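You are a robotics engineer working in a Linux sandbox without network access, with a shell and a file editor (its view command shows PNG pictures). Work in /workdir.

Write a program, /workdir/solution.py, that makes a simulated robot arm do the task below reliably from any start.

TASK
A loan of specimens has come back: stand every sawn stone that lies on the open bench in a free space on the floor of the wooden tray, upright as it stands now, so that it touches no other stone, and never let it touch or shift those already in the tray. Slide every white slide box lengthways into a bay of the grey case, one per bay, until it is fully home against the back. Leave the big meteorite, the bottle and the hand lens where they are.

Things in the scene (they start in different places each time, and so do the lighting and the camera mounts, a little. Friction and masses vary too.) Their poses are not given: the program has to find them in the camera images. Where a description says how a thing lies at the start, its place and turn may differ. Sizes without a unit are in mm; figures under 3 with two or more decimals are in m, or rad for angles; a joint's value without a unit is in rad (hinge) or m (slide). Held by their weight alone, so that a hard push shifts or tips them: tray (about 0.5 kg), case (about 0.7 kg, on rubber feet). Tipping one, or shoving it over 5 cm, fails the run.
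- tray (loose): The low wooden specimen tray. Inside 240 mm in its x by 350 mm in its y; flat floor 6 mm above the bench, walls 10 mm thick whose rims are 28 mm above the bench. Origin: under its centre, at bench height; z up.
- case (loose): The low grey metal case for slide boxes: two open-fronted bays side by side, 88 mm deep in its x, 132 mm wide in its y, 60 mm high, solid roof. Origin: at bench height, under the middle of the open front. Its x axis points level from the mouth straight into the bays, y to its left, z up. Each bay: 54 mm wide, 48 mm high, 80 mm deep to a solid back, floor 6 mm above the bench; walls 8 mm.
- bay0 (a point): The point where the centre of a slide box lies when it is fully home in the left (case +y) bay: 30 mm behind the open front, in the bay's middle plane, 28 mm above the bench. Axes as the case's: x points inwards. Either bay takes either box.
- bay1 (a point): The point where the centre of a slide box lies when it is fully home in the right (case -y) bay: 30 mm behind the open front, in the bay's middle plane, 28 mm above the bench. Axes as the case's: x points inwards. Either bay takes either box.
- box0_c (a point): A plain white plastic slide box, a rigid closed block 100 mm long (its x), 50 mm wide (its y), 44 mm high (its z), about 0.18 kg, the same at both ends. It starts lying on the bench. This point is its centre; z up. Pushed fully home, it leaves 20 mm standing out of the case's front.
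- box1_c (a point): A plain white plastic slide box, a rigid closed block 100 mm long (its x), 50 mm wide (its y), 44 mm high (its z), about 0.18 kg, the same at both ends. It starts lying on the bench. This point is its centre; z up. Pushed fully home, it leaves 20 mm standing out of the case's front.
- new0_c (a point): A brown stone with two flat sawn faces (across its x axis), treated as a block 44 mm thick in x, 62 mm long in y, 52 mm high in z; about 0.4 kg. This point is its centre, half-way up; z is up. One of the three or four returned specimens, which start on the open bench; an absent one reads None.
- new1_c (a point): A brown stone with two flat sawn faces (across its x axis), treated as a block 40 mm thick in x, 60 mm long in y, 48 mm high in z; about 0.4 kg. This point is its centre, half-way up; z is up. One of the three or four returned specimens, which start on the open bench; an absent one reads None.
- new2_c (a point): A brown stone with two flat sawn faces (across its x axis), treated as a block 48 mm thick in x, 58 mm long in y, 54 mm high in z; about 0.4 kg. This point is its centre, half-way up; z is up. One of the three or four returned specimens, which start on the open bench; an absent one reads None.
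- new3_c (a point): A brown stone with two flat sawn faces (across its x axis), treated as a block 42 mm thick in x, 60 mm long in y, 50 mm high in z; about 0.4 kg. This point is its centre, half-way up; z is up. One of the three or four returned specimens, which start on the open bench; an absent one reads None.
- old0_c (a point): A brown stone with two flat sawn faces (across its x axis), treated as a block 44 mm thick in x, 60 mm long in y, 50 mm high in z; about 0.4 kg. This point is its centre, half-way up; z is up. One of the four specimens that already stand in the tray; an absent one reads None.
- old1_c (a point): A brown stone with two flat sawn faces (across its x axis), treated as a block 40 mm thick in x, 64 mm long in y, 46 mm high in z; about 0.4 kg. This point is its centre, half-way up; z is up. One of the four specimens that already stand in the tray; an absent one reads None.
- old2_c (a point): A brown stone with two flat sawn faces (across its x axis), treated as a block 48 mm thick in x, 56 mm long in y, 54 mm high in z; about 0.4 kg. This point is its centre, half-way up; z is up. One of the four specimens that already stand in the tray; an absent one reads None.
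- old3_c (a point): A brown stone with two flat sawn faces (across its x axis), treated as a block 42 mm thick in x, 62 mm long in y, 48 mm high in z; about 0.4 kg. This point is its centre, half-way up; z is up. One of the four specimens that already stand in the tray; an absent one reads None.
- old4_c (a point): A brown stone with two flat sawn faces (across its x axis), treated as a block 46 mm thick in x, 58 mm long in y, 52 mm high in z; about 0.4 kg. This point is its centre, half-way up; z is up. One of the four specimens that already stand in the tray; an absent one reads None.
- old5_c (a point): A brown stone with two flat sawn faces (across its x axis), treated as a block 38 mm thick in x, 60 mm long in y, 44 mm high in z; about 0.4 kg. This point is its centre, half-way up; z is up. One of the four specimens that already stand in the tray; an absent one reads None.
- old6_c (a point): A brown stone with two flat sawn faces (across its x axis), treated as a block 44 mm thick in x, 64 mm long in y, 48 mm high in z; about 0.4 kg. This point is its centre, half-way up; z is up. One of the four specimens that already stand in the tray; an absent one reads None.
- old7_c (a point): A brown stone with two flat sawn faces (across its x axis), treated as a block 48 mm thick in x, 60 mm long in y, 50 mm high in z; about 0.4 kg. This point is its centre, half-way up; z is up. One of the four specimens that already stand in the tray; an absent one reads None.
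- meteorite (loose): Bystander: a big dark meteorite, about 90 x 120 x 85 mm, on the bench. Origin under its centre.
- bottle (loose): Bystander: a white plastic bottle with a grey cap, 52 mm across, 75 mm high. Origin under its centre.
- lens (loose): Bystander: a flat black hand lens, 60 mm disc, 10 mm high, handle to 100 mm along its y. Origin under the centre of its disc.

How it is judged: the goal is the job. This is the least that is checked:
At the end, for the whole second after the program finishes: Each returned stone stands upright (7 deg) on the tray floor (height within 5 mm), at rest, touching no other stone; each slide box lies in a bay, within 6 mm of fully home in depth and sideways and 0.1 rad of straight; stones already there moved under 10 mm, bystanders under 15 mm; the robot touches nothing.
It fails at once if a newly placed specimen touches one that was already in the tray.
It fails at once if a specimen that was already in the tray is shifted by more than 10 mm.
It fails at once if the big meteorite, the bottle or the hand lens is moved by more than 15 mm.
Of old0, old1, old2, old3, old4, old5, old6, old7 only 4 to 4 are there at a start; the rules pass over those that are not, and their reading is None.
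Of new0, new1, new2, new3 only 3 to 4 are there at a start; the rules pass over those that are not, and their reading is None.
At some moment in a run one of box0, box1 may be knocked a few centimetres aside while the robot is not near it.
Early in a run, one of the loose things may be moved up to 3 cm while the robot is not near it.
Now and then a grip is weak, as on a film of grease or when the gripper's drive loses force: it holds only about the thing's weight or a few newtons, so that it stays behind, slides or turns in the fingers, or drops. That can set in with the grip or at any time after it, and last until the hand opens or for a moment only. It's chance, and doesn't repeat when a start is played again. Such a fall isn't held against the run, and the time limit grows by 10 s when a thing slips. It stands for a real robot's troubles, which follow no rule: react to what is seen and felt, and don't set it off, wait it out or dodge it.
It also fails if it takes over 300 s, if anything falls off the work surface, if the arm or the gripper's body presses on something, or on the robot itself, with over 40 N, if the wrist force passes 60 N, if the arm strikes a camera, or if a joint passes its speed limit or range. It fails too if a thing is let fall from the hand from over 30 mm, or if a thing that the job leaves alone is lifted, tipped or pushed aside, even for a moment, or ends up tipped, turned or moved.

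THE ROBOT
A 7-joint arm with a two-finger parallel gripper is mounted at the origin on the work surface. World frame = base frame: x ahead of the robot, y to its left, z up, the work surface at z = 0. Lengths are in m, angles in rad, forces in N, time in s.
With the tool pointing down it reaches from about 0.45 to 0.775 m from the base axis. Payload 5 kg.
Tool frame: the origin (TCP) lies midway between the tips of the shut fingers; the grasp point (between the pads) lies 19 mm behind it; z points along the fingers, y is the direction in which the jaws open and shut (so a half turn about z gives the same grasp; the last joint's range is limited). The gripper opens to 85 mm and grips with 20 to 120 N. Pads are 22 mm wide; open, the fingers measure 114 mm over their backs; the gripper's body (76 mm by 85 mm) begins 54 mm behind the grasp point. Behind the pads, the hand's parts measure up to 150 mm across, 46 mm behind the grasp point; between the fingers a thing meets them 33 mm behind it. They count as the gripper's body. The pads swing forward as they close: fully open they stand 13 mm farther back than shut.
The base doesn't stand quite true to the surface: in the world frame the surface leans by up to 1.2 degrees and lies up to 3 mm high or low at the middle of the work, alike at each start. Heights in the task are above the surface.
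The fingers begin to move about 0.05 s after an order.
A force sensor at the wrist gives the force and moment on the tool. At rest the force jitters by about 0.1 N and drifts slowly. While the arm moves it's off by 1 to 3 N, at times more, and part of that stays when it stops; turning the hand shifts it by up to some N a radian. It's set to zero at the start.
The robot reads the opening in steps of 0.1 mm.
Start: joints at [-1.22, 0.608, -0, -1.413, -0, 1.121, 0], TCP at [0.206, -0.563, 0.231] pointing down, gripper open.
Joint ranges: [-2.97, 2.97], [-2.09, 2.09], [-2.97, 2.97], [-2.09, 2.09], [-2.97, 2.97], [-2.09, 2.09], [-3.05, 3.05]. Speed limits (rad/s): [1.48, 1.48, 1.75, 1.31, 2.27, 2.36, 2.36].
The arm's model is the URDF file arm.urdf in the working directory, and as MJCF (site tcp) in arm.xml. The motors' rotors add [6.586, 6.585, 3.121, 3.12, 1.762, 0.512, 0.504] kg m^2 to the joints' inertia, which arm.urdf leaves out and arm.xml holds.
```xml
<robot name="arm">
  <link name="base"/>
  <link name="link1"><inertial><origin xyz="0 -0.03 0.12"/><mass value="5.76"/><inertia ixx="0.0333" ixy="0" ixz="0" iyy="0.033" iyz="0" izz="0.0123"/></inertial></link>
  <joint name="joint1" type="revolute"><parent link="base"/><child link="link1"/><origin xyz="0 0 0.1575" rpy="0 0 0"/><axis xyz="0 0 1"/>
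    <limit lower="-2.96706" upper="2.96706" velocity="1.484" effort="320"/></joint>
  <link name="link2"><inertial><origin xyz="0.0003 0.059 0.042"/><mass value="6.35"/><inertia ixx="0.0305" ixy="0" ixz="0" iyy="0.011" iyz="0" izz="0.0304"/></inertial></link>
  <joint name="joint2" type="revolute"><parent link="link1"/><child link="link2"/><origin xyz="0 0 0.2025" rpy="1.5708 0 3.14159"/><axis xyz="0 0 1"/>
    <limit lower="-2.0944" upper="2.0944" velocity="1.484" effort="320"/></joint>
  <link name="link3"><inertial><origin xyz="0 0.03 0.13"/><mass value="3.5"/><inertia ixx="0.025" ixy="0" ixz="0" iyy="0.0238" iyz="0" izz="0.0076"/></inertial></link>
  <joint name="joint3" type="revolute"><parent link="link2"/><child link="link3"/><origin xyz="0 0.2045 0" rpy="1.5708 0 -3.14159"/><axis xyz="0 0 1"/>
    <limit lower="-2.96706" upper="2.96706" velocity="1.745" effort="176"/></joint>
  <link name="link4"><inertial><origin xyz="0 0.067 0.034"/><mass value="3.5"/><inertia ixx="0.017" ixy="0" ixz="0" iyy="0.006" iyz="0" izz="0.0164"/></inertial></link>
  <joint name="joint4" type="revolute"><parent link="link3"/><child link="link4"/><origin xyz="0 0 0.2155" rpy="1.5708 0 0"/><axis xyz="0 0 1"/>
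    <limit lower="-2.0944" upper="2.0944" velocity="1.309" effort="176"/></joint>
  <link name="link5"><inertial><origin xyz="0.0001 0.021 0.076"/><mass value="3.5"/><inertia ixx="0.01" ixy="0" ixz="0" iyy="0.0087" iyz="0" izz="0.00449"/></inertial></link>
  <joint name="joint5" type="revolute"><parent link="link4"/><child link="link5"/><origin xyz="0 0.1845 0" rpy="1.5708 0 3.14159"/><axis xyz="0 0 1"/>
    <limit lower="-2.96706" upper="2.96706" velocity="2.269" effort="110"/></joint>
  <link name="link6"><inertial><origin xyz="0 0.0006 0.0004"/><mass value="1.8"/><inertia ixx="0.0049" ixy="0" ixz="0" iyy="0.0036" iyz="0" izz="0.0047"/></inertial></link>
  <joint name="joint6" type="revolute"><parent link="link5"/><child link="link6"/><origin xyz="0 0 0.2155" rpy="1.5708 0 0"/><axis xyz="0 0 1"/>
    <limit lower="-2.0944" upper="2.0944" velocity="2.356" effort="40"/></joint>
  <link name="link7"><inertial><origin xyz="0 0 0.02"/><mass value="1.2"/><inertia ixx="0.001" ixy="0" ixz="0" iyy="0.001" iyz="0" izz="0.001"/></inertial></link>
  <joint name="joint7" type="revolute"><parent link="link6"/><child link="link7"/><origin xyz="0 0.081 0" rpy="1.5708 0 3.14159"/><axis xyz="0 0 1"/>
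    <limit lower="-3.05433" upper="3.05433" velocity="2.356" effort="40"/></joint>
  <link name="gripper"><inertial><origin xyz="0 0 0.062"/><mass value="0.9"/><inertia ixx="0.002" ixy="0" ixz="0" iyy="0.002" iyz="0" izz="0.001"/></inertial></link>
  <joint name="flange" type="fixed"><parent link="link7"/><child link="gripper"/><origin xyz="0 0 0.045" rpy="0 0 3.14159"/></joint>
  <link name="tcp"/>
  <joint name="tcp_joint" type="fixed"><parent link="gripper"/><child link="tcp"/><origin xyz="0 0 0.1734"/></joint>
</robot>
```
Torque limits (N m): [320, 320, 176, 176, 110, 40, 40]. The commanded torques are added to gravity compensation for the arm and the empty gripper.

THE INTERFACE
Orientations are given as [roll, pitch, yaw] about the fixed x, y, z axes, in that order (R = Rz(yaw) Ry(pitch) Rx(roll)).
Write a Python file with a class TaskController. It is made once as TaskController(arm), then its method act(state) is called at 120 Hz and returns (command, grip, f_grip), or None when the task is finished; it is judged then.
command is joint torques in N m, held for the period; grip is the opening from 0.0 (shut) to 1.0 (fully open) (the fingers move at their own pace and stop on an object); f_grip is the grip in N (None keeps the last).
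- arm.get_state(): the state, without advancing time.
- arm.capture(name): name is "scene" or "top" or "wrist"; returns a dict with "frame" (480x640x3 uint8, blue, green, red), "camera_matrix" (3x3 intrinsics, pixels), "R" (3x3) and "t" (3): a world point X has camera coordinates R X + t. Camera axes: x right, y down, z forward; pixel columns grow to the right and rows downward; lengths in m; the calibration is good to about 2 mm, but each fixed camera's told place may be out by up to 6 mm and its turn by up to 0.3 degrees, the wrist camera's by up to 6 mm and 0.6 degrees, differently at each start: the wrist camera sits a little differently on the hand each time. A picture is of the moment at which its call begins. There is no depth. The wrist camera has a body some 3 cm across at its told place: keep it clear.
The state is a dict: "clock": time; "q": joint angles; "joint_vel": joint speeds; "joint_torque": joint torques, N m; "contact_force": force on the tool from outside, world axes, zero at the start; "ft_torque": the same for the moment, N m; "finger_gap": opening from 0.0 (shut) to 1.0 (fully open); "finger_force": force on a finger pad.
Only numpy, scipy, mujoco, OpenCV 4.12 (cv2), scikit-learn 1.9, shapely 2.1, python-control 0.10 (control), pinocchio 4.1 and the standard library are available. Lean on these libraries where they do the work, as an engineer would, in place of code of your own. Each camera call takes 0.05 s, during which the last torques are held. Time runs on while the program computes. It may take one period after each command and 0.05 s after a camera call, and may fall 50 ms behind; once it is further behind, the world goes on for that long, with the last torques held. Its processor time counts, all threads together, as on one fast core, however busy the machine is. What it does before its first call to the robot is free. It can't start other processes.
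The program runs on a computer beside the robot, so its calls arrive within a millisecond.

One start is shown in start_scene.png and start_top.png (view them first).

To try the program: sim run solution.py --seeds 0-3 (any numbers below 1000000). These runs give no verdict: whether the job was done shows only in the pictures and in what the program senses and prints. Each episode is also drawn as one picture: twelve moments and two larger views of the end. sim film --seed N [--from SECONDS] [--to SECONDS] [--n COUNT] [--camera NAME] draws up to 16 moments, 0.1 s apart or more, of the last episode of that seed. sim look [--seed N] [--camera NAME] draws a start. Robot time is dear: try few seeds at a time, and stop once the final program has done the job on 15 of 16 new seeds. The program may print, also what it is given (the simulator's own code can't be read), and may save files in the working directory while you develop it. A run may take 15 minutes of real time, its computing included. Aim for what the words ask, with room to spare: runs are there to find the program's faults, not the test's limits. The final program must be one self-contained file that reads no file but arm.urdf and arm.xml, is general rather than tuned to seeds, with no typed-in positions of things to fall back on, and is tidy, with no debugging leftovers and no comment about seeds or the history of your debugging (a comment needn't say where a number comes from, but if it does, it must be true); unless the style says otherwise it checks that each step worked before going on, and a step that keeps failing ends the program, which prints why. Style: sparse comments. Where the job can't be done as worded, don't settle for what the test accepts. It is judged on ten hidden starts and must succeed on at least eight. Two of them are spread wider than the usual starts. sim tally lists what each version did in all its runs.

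View /workdir/start_scene.png

View /workdir/start_top.png

```bash
cd /workdir; ls -la; cat arm.xml; sim --help; nproc; python --version
```

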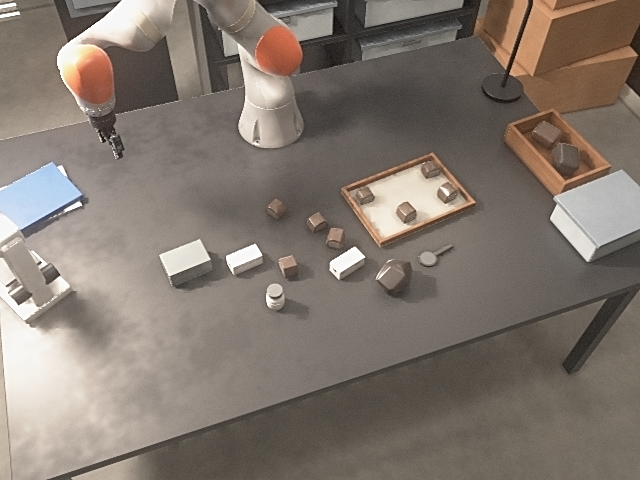

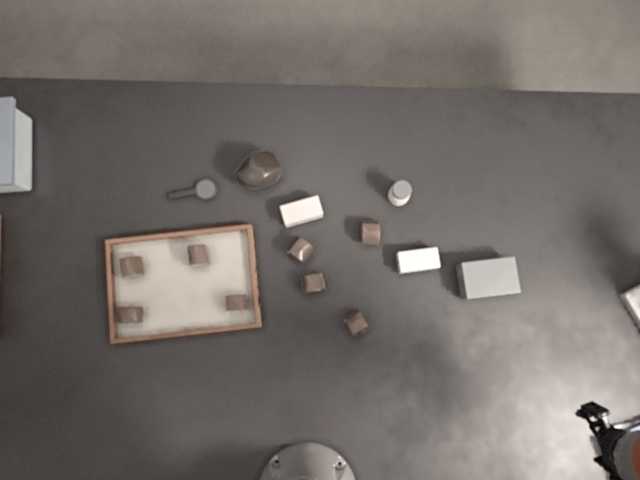

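```text
total 784
drwxr-xr-x  3 agent agent   4096 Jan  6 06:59 .
drwxr-xr-x 23 root  root    4096 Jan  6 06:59 ..
-rw-r--r--  1 agent agent   3293 Jan  1  1970 arm.urdf
-rw-r--r--  1 agent agent   2247 Jan  1  1970 arm.xml
drwxr-xr-x  2 agent agent   4096 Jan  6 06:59 pics
-rw-r--r--  1 agent agent 438006 Jan  1  1970 start_scene.png
-rw-r--r--  1 agent agent 342681 Jan  1  1970 start_top.png
<mujoco model="arm">
  <compiler angle="radian" eulerseq="XYZ"/>
  <worldbody>
    <body name="link1" pos="0 0 0.1575" euler="0 0 0">
      <joint name="joint1" axis="0 0 1" range="-2.96706 2.96706" armature="6.59"/>
      <inertial pos="0 -0.03 0.12" mass="5.76" fullinertia="0.0333 0.033 0.0123 0 0 0"/>
      <body name="link2" pos="0 0 0.2025" euler="1.5708 0 3.14159">
        <joint name="joint2" axis="0 0 1" range="-2.0944 2.0944" armature="6.58"/>
        <inertial pos="0.0003 0.059 0.042" mass="6.35" fullinertia="0.0305 0.011 0.0304 0 0 0"/>
        <body name="link3" pos="0 0.2045 0" euler="1.5708 0 -3.14159">
          <joint name="joint3" axis="0 0 1" range="-2.96706 2.96706" armature="3.12"/>
          <inertial pos="0 0.03 0.13" mass="3.5" fullinertia="0.025 0.0238 0.0076 0 0 0"/>
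          <body name="link4" pos="0 0 0.2155" euler="1.5708 0 0">
            <joint name="joint4" axis="0 0 1" range="-2.0944 2.0944" armature="3.12"/>
            <inertial pos="0 0.067 0.034" mass="3.5" fullinertia="0.017 0.006 0.0164 0 0 0"/>
            <body name="link5" pos="0 0.1845 0" euler="1.5708 0 3.14159">
              <joint name="joint5" axis="0 0 1" range="-2.96706 2.96706" armature="1.76"/>
              <inertial pos="0.0001 0.021 0.076" mass="3.5" fullinertia="0.01 0.0087 0.00449 0 0 0"/>
              <body name="link6" pos="0 0 0.2155" euler="1.5708 0 0">
                <joint name="joint6" axis="0 0 1" range="-2.0944 2.0944" armature="0.512"/>
                <inertial pos="0 0.0006 0.0004" mass="1.8" fullinertia="0.0049 0.0036 0.0047 0 0 0"/>
                <body name="link7" pos="0 0.081 0" euler="1.5708 0 3.14159">
                  <joint name="joint7" axis="0 0 1" range="-3.05433 3.05433" armature="0.504"/>
                  <inertial pos="0 0 0.02" mass="1.2" fullinertia="0.001 0.001 0.001 0 0 0"/>
                  <body name="gripper" pos="0 0 0.045" euler="0 0 3.14159">
                    <inertial pos="0 0 0.062" mass="0.9" diaginertia="0.002 0.002 0.001"/>
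                    <site name="tcp" pos="0 0 0.1734"/>
                  </body>
                </body>
              </body>
            </body>
          </body>
        </body>
      </body>
    </body>
  </worldbody>
</mujoco>usage: sim [-h] {run,look,film,tally} ...

positional arguments:
  {run,look,film,tally}

options:
  -h, --help            show this help message and exit
4
Python 3.13.15
```

```bash
cd /workdir; for c in run look film tally; do sim $c --help; done; ls pics; for s in 1 2 3; do sim look --seed $s; done; sim look --seed 1 --camera wrist; ls pics
```

```text
usage: sim run [-h] [--seeds SEEDS] [--film] program

positional arguments:
  program

options:
  -h, --help     show this help message and exit
  --seeds SEEDS
  --film
usage: sim look [-h] [--seed SEED] [--camera CAMERA]

options:
  -h, --help       show this help message and exit
  --seed SEED
  --camera CAMERA
usage: sim film [-h] [--seed SEED] [--from START] [--to STOP] [--n N]
                [--camera CAMERA]

options:
  -h, --help       show this help message and exit
  --seed SEED
  --from START
  --to STOP
  --n N
  --camera CAMERA
usage: sim tally [-h] [program]

positional arguments:
  program

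options:
  -h, --help  show this help message and exit
picture: /workdir/pics/look_1.png
picture: /workdir/pics/look_2.png
picture: /workdir/pics/look_3.png
picture: /workdir/pics/look_4.png
look_1.png
look_2.png
look_3.png
look_4.png
```

View /workdir/pics/look_1.png

View /workdir/pics/look_2.png

View /workdir/pics/look_4.png

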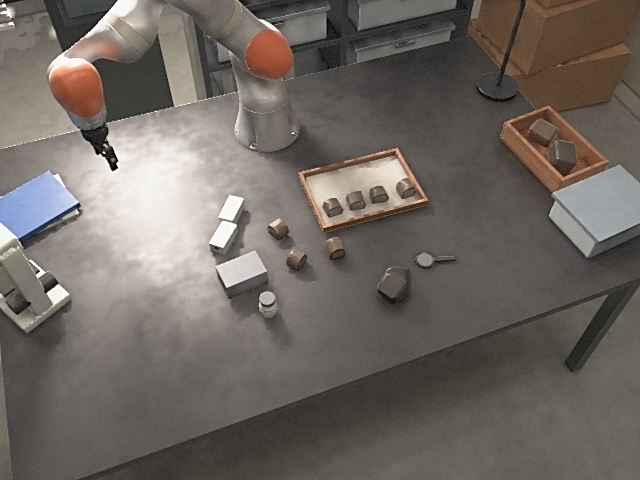

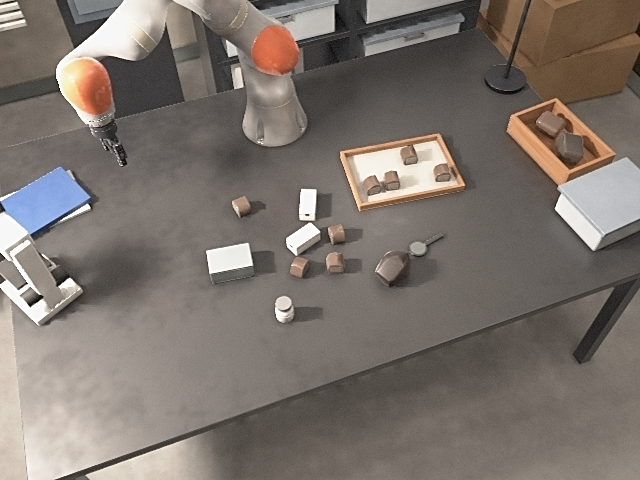

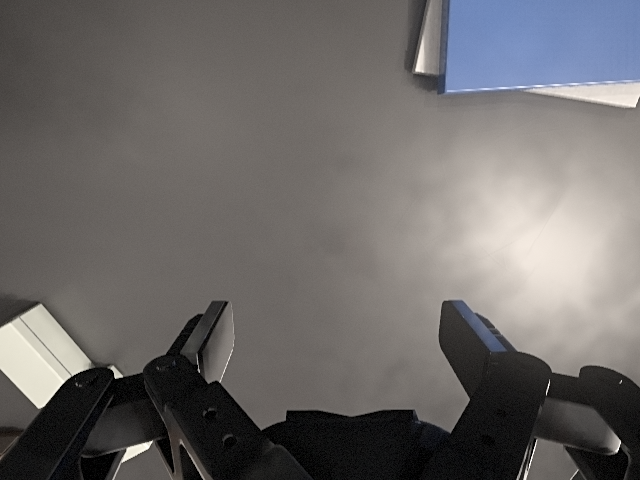

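```bash
cd /workdir; mkdir -p dev; for s in $(seq 0 11); do p=$(sim look --seed $s --camera top | cut -d' ' -f2); cp $p dev/top_$s.png; done
python -c "
import cv2,numpy as np
ims=[cv2.imread(f'dev/top_{s}.png')[60:420,40:600] for s in range(12)]
cv2.imwrite('dev/m.png',np.vstack([np.hstack(ims[i*3:i*3+3]) for i in range(4)]))"
```

View /workdir/dev/m.png

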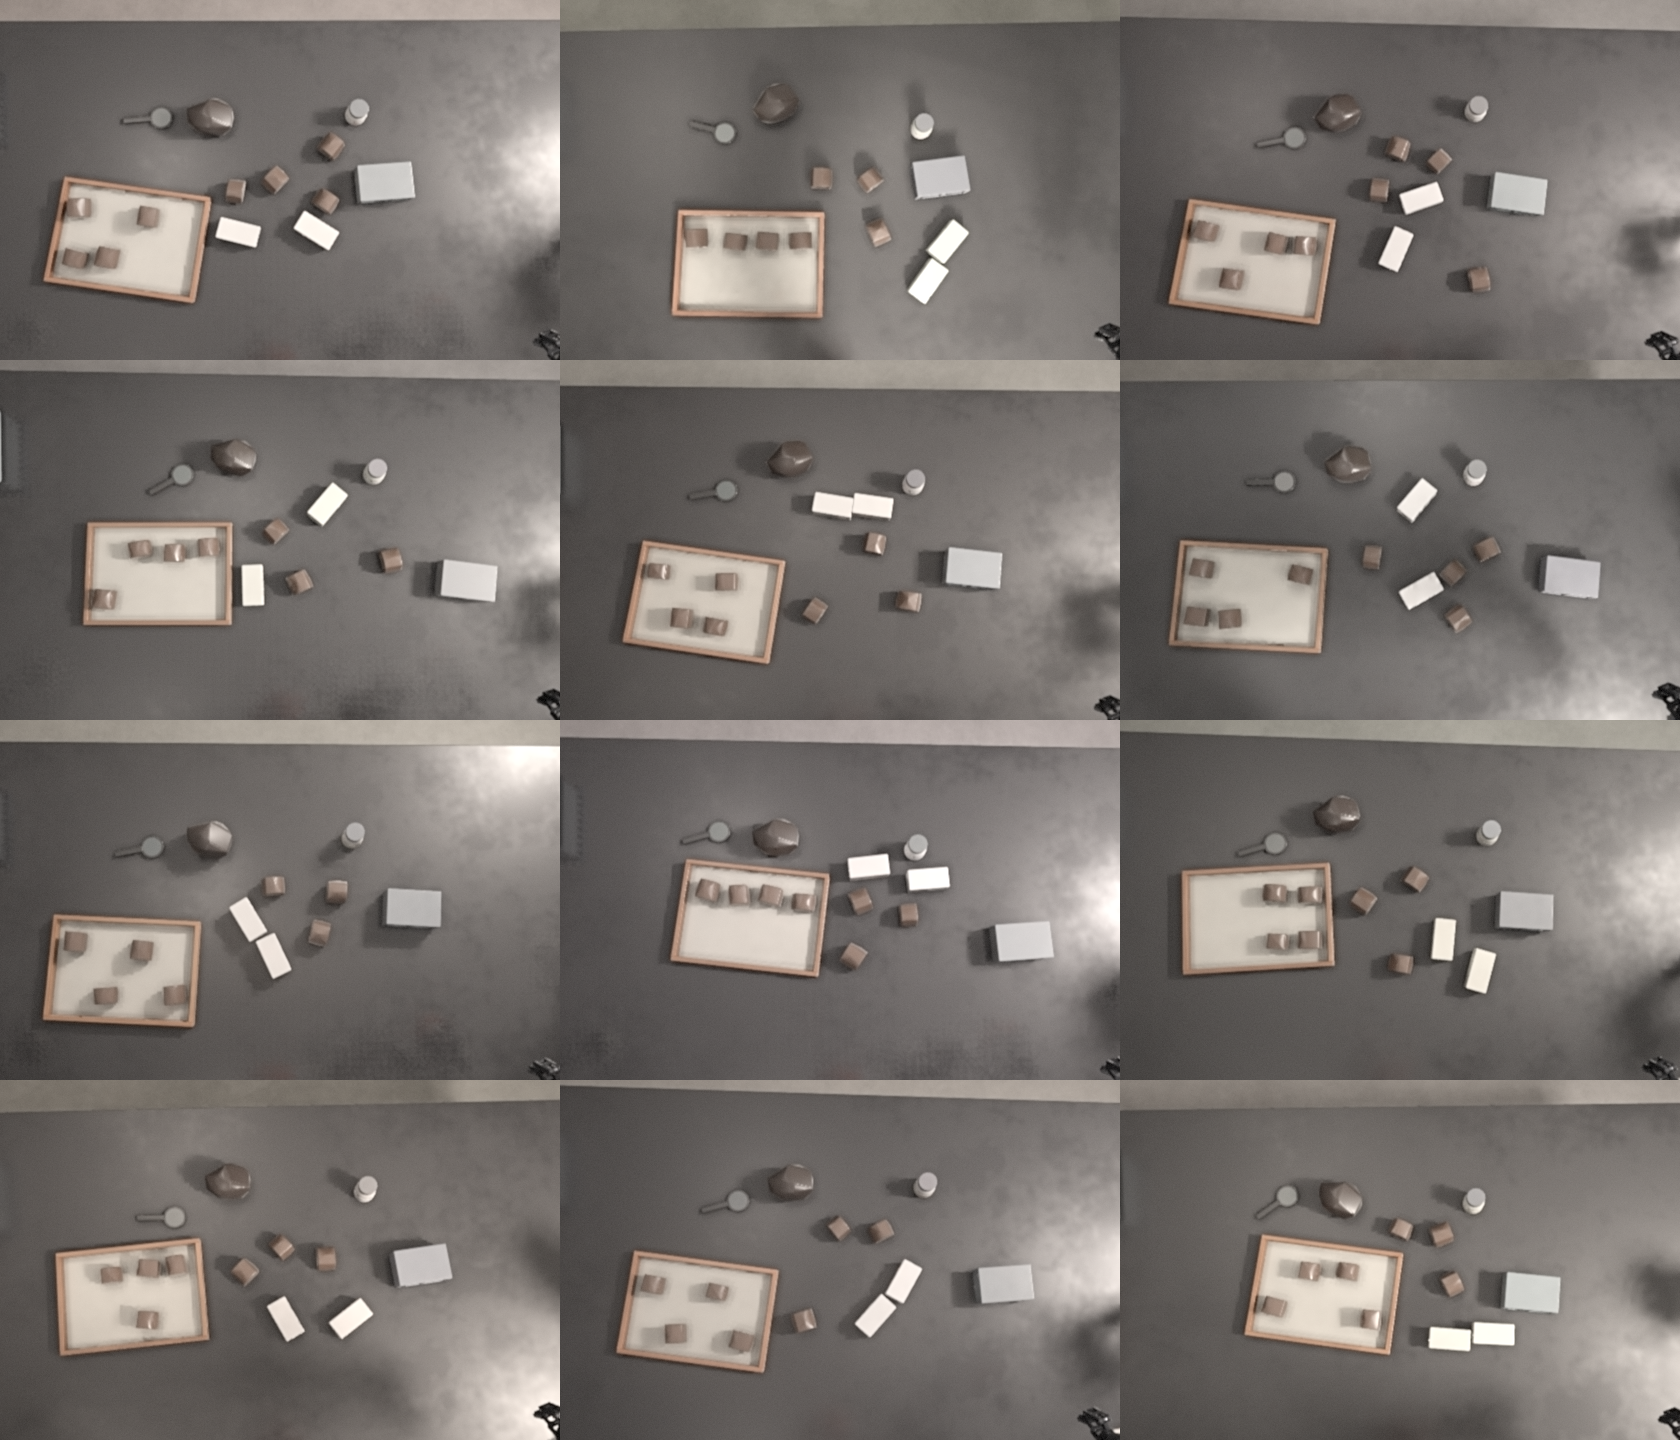

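```bash
cd /workdir; cat > dev/survey.py <<'E'
import numpy as np, mujoco, pickle, time
from scipy.spatial.transform import Rotation as Rot
def down(yaw): return Rot.from_euler('xyz',[np.pi,0,yaw]).as_matrix()
class TaskController:
    def __init__(s,arm):
        s.arm=arm; s.m=mujoco.MjModel.from_xml_path('arm.xml'); s.d=mujoco.MjData(s.m); s.g=None; s.grip=1.; s.I=np.zeros(7); s.log=[]
    def fk(s,q):
        s.d.qpos[:]=q; mujoco.mj_kinematics(s.m,s.d); mujoco.mj_comPos(s.m,s.d)
        return s.d.site_xpos[0].copy(), s.d.site_xmat[0].reshape(3,3).copy()
    def ik(s,p,R,q):
        q=q.copy(); J=np.zeros((6,7)); f=[0,1,3,4,5,6]
        for i in range(50):
            a,B=s.fk(q); e=np.r_[p-a,Rot.from_matrix(R@B.T).as_rotvec()]
            if np.abs(e).max()<1e-6: break
            mujoco.mj_jacSite(s.m,s.d,J[:3],J[3:],0); A=J[:,f]
            q[f]+=np.clip(A.T@np.linalg.solve(A@A.T+1e-5*np.eye(6),e),-.3,.3)
        return q
    def mv(s,p,yaw):
        q0=s.qd.copy(); g=q0.copy(); g[0]=np.arctan2(p[1],p[0]); g[6]=(g[0]-yaw+np.pi+np.pi)%(2*np.pi)-np.pi
        q1=s.ik(np.array(p),down(yaw),g); print(np.round(q1,2))
        T=max(.8,np.abs(q1-q0).max()*1.9/1.1); t0=s.st['clock']
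        while s.st['clock']<t0+T+.4:
            u=min(1,(s.st['clock']-t0)/T)
            s.qd=q0+(q1-q0)*(10*u**3-15*u**4+6*u**5); s.vd=(q1-q0)*30*u*u*(1-u)**2/T; s.ad=(q1-q0)*60*u*(1-u)*(1-2*u)/T**2
            yield
    def snap(s,n):
        q=np.array(s.arm.get_state()['q']); c=s.arm.capture(n); c=dict(c); c['name']=n; c['tcp']=s.fk(q); c['gap']=s.st['finger_gap']; s.shots.append(c)
    def run(s):
        s.shots=[]; s.qd=np.array(s.st['q']); s.vd=s.ad=np.zeros(7)
        p,R=s.fk(s.qd); print(p,R.round(3))
        for n in('top','scene','wrist'):
            s.snap(n); yield
            c=s.shots[-1]; print(n,c['camera_matrix'],c['R'],-c['R'].T@c['t'])
        print('cam in tool',R.T@(-c['R'].T@c['t']-p),R.T@c['R'].T)
        for p,yaw in [((.55,-.3,.25),np.pi),((.55,-.1,.25),np.pi),((.55,.1,.25),np.pi),((.52,.3,.25),np.pi),((.52,.3,.25),np.pi/2),((.58,0,.25),np.pi/2),((.58,0,.25),-np.pi/2),((.58,0,.14),-np.pi/2),((.6,0,.14),np.pi),((.5,-.25,.14),np.pi)]:
            yield from s.mv(p,yaw); print('err',(s.qd-s.st['q']).round(5)); s.snap('wrist'); yield
        for g in (.6,.3,0):
            s.grip=g
            for i in range(80): yield
            s.snap('wrist')
        pickle.dump((s.shots,s.log),open('dev/sv_%d.pkl'%(time.time()*10),'wb'))
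    def act(s,st):
        s.st=st
        if s.g is None: s.g=s.run()
        try: next(s.g)
        except StopIteration: return None
        q=np.array(st['q']); v=np.array(st['joint_vel']); s.fk(q); mujoco.mj_crb(s.m,s.d); M=np.zeros((7,7))
        s.d.qvel[:]=v; s.m.opt.gravity[:]=0
        s.I+=(s.qd-q)/120
        s.d.qacc[:]=s.ad+625*(s.qd-q)+45*(s.vd-v)+2500*s.I; mujoco.mj_inverse(s.m,s.d); tau=s.d.qfrc_inverse.copy()
        s.log.append(np.r_[st['clock'],q,s.qd,v,tau,st['contact_force'],st['ft_torque'],st['finger_gap'],st['finger_force']])
        return tau,s.grip,40.
E
time sim run dev/survey.py --seeds 0; ls dev
```

```text
seed 0: stopped at 23.07 s: the program stopped with an error, or used up its computing time (23.07 s)
  peaks (forces smoothed over 0.04 s; joint_speed as a share of its limit): {'wrist_N': 4.52, 'joint_speed': 1.0}
  printed:
    Traceback (most recent call last):
    ValueError: expected 7 finite numbers
    [ 0.2061029  -0.56320589  0.23084623] [[ 0.344 -0.939 -0.   ]
     [-0.939 -0.344  0.001]
     [-0.001 -0.    -1.   ]]
    top [[513.39345005   0.         320.37891269]
     [  0.         513.39345005 242.14853221]
     [  0.           0.           1.        ]] [[-0.00731966 -0.99974253  0.02147801]
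     [-0.9907444   0.00433908 -0.13567129]
     [ 0.13554316 -0.02227228 -0.99052107]] [ 0.43342018 -0.00413243  1.30874211]
    scene [[650.18989406   0.         321.81471847]
     [  0.         650.18989406 240.36683383]
     [  0.           0.           1.        ]] [[ 0.3425898   0.93936682 -0.01490644]
     [ 0.75189618 -0.2836627  -0.59513663]
     [-0.56328001  0.19267965 -0.80348627]] [ 1.75246098 -0.41038417  1.70937254]
    wrist [[349.1044859    0.         316.50037803]
     [  0.         349.1044859  234.98572885]
     [  0.           0.           1.        ]] [[-9.38586816e-01 -3.45042896e-01 -4.34420649e-04]
     [-3.30854148e-01  8.99631771e-01  2.84952997e-01]
     [-9.79301886e-02  2.67596856e-01 -9.58541392e-01]] [ 0.24256069 -0.62740724  0.37423813]
    cam in tool [ 0.07268553 -0.01217996 -0.14345969] [[ 1.50218417e-03 -9.58806631e-01 -2.84055606e-01]
     [ 9.99998790e-01  1.55539212e-03  3.82392550e-05]
     [ 4.05153800e-04 -2.84055319e-01  9.58807807e-01]]
    [-0.5   0.65  0.   -1.29 -0.    1.2  -3.64]
    err [-1.2000e-04 -1.0000e-05 -2.1000e-04 -1.0000e-05  2.8000e-04  1.0000e-05
     -5.8634e-01]
    [-0.18  0.5   0.   -1.54 -0.    1.11 -3.32]
    err [-8.0000e-05  5.0000e-05 -9.0000e-05  4.0000e-05  1.7000e-04  4.0000e-05
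     -2.6684e-01]
    [ 0.18  0.5   0.   -1.54 -0.    1.11 -2.96]
    err [-4.000e-05  0.000e+00  8.000e-05 -1.000e-05 -6.000e-05 -1.000e-05
      9.287e-02]
    [ 0.52  0.59  0.   -1.39 -0.    1.16 -2.62]
    err [-0.0000e+00 -3.0000e-05  1.7000e-04 -8.0000e-05 -2.4000e-04 -3.0000e-05
      4.3629e-01]
    [ 0.52  0.59  0.   -1.39 -0.    1.16 -1.05]
    err [ 3.00e-05 -3.00e-05 -2.00e-05 -1.00e-05 -1.00e-05  0.00e+00 -9.58e-03]
    [-0.    0.55  0.   -1.46 -0.    1.13 -1.57]
    err [ 7.e-05  2.e-05 -4.e-05  1.e-05  1.e-05  2.e-05  9.e-05]
    [-0.    0.55  0.   -1.46 -0.    1.13 -4.71]
    err [-2.70000e-04  2.00000e-05 -6.10000e-04  1.00000e-05  8.50000e-04
     -3.00000e-05 -1.65778e+00]
    [-0.    0.68  0.   -1.55 -0.    0.91 -4.71]
    err [-2.50000e-04 -4.00000e-05 -5.10000e-04  2.00000e-05  1.34000e-03
      3.00000e-05 -1.65778e+00]
    [-0.    0.72  0.   -1.48 -0.    0.94 -3.14]
seed 0 drawn, picture: /workdir/pics/film_1_0.png
1 run
m.png
survey.py
top_0.png
top_1.png
top_10.png
top_11.png
top_2.png
top_3.png
top_4.png
top_5.png
top_6.png
top_7.png
top_8.png
top_9.png

real	0m19.290s
user	0m0.022s
sys	0m0.007s
```

```bash
cd /workdir; sed -i 's/g\[6\]=(g\[0\]-yaw+np.pi+np.pi)%(2\*np.pi)-np.pi/g[6]=(g[0]-yaw+np.pi)%(2*np.pi)-np.pi/; s/,np.pi),((/,0),((/g; s/,np.pi)\]:/,0)]:/' dev/survey.py; grep -n "for p,yaw" dev/survey.py; time sim run dev/survey.py --seeds 0-1; ls dev
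cat > dev/mont.py <<'E'
import sys,pickle,cv2,numpy as np
sh,log=pickle.load(open(sys.argv[1],'rb')); idx=[int(a) for a in sys.argv[2:]]
ims=[sh[i]['frame'] for i in idx]
while len(ims)%3: ims.append(ims[0]*0)
cv2.imwrite('dev/m.png',np.vstack([np.hstack(ims[i:i+3]) for i in range(0,len(ims),3)]))
E
python dev/mont.py $(ls dev/sv_*|head -1) 3 4 5 6 7 8 9 10 11 12 14 15
```

View /workdir/dev/m.png

```text
35:        for p,yaw in [((.55,-.3,.25),0),((.55,-.1,.25),0),((.55,.1,.25),0),((.52,.3,.25),0),((.52,.3,.25),np.pi/2),((.58,0,.25),np.pi/2),((.58,0,.25),-np.pi/2),((.58,0,.14),-np.pi/2),((.6,0,.14),0),((.5,-.25,.14),0)]:
seed 0: ran (25.25 s)
  peaks (forces smoothed over 0.04 s; joint_speed as a share of its limit): {'wrist_N': 5.04, 'joint_speed': 0.73}
  printed:
    [ 0.2061029  -0.56320589  0.23084623] [[ 0.344 -0.939 -0.   ]
     [-0.939 -0.344  0.001]
     [-0.001 -0.    -1.   ]]
    top [[513.39345005   0.         320.37891269]
     [  0.         513.39345005 242.14853221]
     [  0.           0.           1.        ]] [[-0.00731966 -0.99974253  0.02147801]
     [-0.9907444   0.00433908 -0.13567129]
     [ 0.13554316 -0.02227228 -0.99052107]] [ 0.43342018 -0.00413243  1.30874211]
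    scene [[650.18989406   0.         321.81471847]
     [  0.         650.18989406 240.36683383]
     [  0.           0.           1.        ]] [[ 0.3425898   0.93936682 -0.01490644]
     [ 0.75189618 -0.2836627  -0.59513663]
     [-0.56328001  0.19267965 -0.80348627]] [ 1.75246098 -0.41038417  1.70937254]
    wrist [[349.1044859    0.         316.50037803]
     [  0.         349.1044859  234.98572885]
     [  0.           0.           1.        ]] [[-9.38586816e-01 -3.45042896e-01 -4.34420649e-04]
     [-3.30854148e-01  8.99631771e-01  2.84952997e-01]
     [-9.79301886e-02  2.67596856e-01 -9.58541392e-01]] [ 0.24256069 -0.62740724  0.37423813]
    cam in tool [ 0.07268553 -0.01217996 -0.14345969] [[ 1.50218417e-03 -9.58806631e-01 -2.84055606e-01]
     [ 9.99998790e-01  1.55539212e-03  3.82392550e-05]
     [ 4.05153800e-04 -2.84055319e-01  9.58807807e-01]]
    [-0.5   0.65  0.   -1.29 -0.    1.2  -0.5 ]
    err [-4.e-05 -3.e-05  2.e-05 -3.e-05 -2.e-05 -0.e+00  6.e-05]
    [-0.18  0.5   0.   -1.54 -0.    1.11 -0.18]
    err [-8.e-05  2.e-05  3.e-05  4.e-05  1.e-05  4.e-05 -4.e-05]
    [ 0.18  0.5   0.   -1.54 -0.    1.11  0.18]
    err [-7.e-05 -1.e-05  1.e-05 -1.e-05 -0.e+00  0.e+00 -7.e-05]
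    [ 0.52  0.59  0.   -1.39 -0.    1.16  0.52]
    err [-6.e-05  0.e+00  3.e-05 -1.e-05 -1.e-05  1.e-05 -7.e-05]
    [ 0.52  0.59  0.   -1.39 -0.    1.16 -1.05]
    err [ 2.e-05 -0.e+00 -0.e+00 -1.e-05 -2.e-05 -0.e+00  1.e-05]
    [-0.    0.55  0.   -1.46 -0.    1.13 -1.57]
    err [ 8.e-05  3.e-05 -1.e-05  3.e-05 -2.e-05  4.e-05  9.e-05]
    [-0.    0.55  0.   -1.46 -0.    1.13  1.57]
    err [-4.e-05 -1.e-05 -4.e-05 -1.e-05  1.e-05  1.e-05 -2.e-05]
    [-0.    0.68  0.   -1.55 -0.    0.91  1.57]
    err [ 0.e+00 -0.e+00  0.e+00  5.e-05 -1.e-05  8.e-05 -2.e-05]
    [-0.    0.72  0.   -1.48 -0.    0.94  0.  ]
    err [-1.e-05 -1.e-05  1.e-05  4.e-05 -3.e-05 -2.e-05  3.e-05]
    [-0.46  0.64  0.   -1.62 -0.    0.87 -0.46]
    err [ 6.0e-05  4.0e-05 -2.0e-05  2.0e-05  2.0e-05  6.0e-05  1.2e-04]
seed 1: ran (25.25 s)
  peaks (forces smoothed over 0.04 s; joint_speed as a share of its limit): {'wrist_N': 5.05, 'joint_speed': 0.73}
  printed:
    [ 0.20609849 -0.56319634  0.23083935] [[ 0.344 -0.939 -0.   ]
     [-0.939 -0.344  0.001]
     [-0.001 -0.    -1.   ]]
    top [[513.39345005   0.         320.37891269]
     [  0.         513.39345005 242.14853221]
     [  0.           0.           1.        ]] [[-0.01998632 -0.99967405  0.01588532]
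     [-0.98945039  0.01749668 -0.14381165]
     [ 0.14348684 -0.018592   -0.98947757]] [0.41592663 0.00685879 1.32959652]
    scene [[650.18989406   0.         321.81471847]
     [  0.         650.18989406 240.36683383]
     [  0.           0.           1.        ]] [[ 0.35937097  0.93312086 -0.01174622]
     [ 0.7410631  -0.29300897 -0.60412848]
     [-0.56716663  0.20840155 -0.79680035]] [ 1.7552317  -0.43256026  1.67143174]
    wrist [[349.1044859    0.         316.50037803]
     [  0.         349.1044859  234.98572885]
     [  0.           0.           1.        ]] [[-9.38666656e-01 -3.44825830e-01 -2.34713539e-04]
     [-3.30571670e-01  8.99670636e-01  2.85158055e-01]
     [-9.81186983e-02  2.67745948e-01 -9.58480479e-01]] [ 0.24235522 -0.62741086  0.37420659]
    cam in tool [ 0.07262403 -0.01198508 -0.14343754] [[ 1.25775165e-03 -9.58756103e-01 -2.84227290e-01]
     [ 9.99999187e-01  1.26549147e-03  1.56399318e-04]
     [ 2.09738410e-04 -2.84227256e-01  9.58756916e-01]]
    [-0.5   0.65  0.   -1.29 -0.    1.2  -0.5 ]
    err [-4.e-05 -0.e+00 -1.e-05  1.e-05  1.e-05 -0.e+00  6.e-05]
    [-0.18  0.5   0.   -1.54 -0.    1.11 -0.18]
    err [-5.e-05  1.e-05  2.e-05  5.e-05 -1.e-05  1.e-05 -9.e-05]
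    [ 0.18  0.5   0.   -1.54 -0.    1.11  0.18]
    err [-8.e-05 -0.e+00 -1.e-05 -0.e+00 -0.e+00  3.e-05 -8.e-05]
    [ 0.52  0.59  0.   -1.39 -0.    1.16  0.52]
    err [-8.e-05 -1.e-05  1.e-05 -5.e-05  2.e-05 -2.e-05 -9.e-05]
    [ 0.52  0.59  0.   -1.39 -0.    1.16 -1.05]
    err [-0.e+00  2.e-05 -0.e+00 -1.e-05 -3.e-05  1.e-05  1.e-05]
    [-0.    0.55  0.   -1.46 -0.    1.13 -1.57]
    err [ 7.e-05  3.e-05 -0.e+00  1.e-05 -0.e+00  1.e-05  1.e-04]
    [-0.    0.55  0.   -1.46 -0.    1.13  1.57]
    err [ 1.e-05  2.e-05 -4.e-05  0.e+00 -1.e-05 -1.e-05 -1.e-05]
    [-0.    0.68  0.   -1.55 -0.    0.91  1.57]
    err [-2.e-05 -2.e-05  0.e+00 -0.e+00  1.e-05  7.e-05 -4.e-05]
    [-0.    0.72  0.   -1.48 -0.    0.94  0.  ]
    err [-2.e-05 -0.e+00  0.e+00 -2.e-05 -2.e-05 -1.e-05  6.e-05]
    [-0.46  0.64  0.   -1.62 -0.    0.87 -0.46]
    err [ 1.0e-04  4.0e-05 -2.0e-05  2.0e-05 -1.0e-05 -1.0e-05  1.1e-04]
seed 0 drawn, picture: /workdir/pics/film_3_0.png
seed 1 drawn, picture: /workdir/pics/film_3_1.png
2 run
m.png
survey.py
sv_17992189358.pkl
sv_17992189361.pkl
top_0.png
top_1.png
top_10.png
top_11.png
top_2.png
top_3.png
top_4.png
top_5.png
top_6.png
top_7.png
top_8.png
top_9.png

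real	0m20.720s
user	0m0.029s
sys	0m0.000s
```

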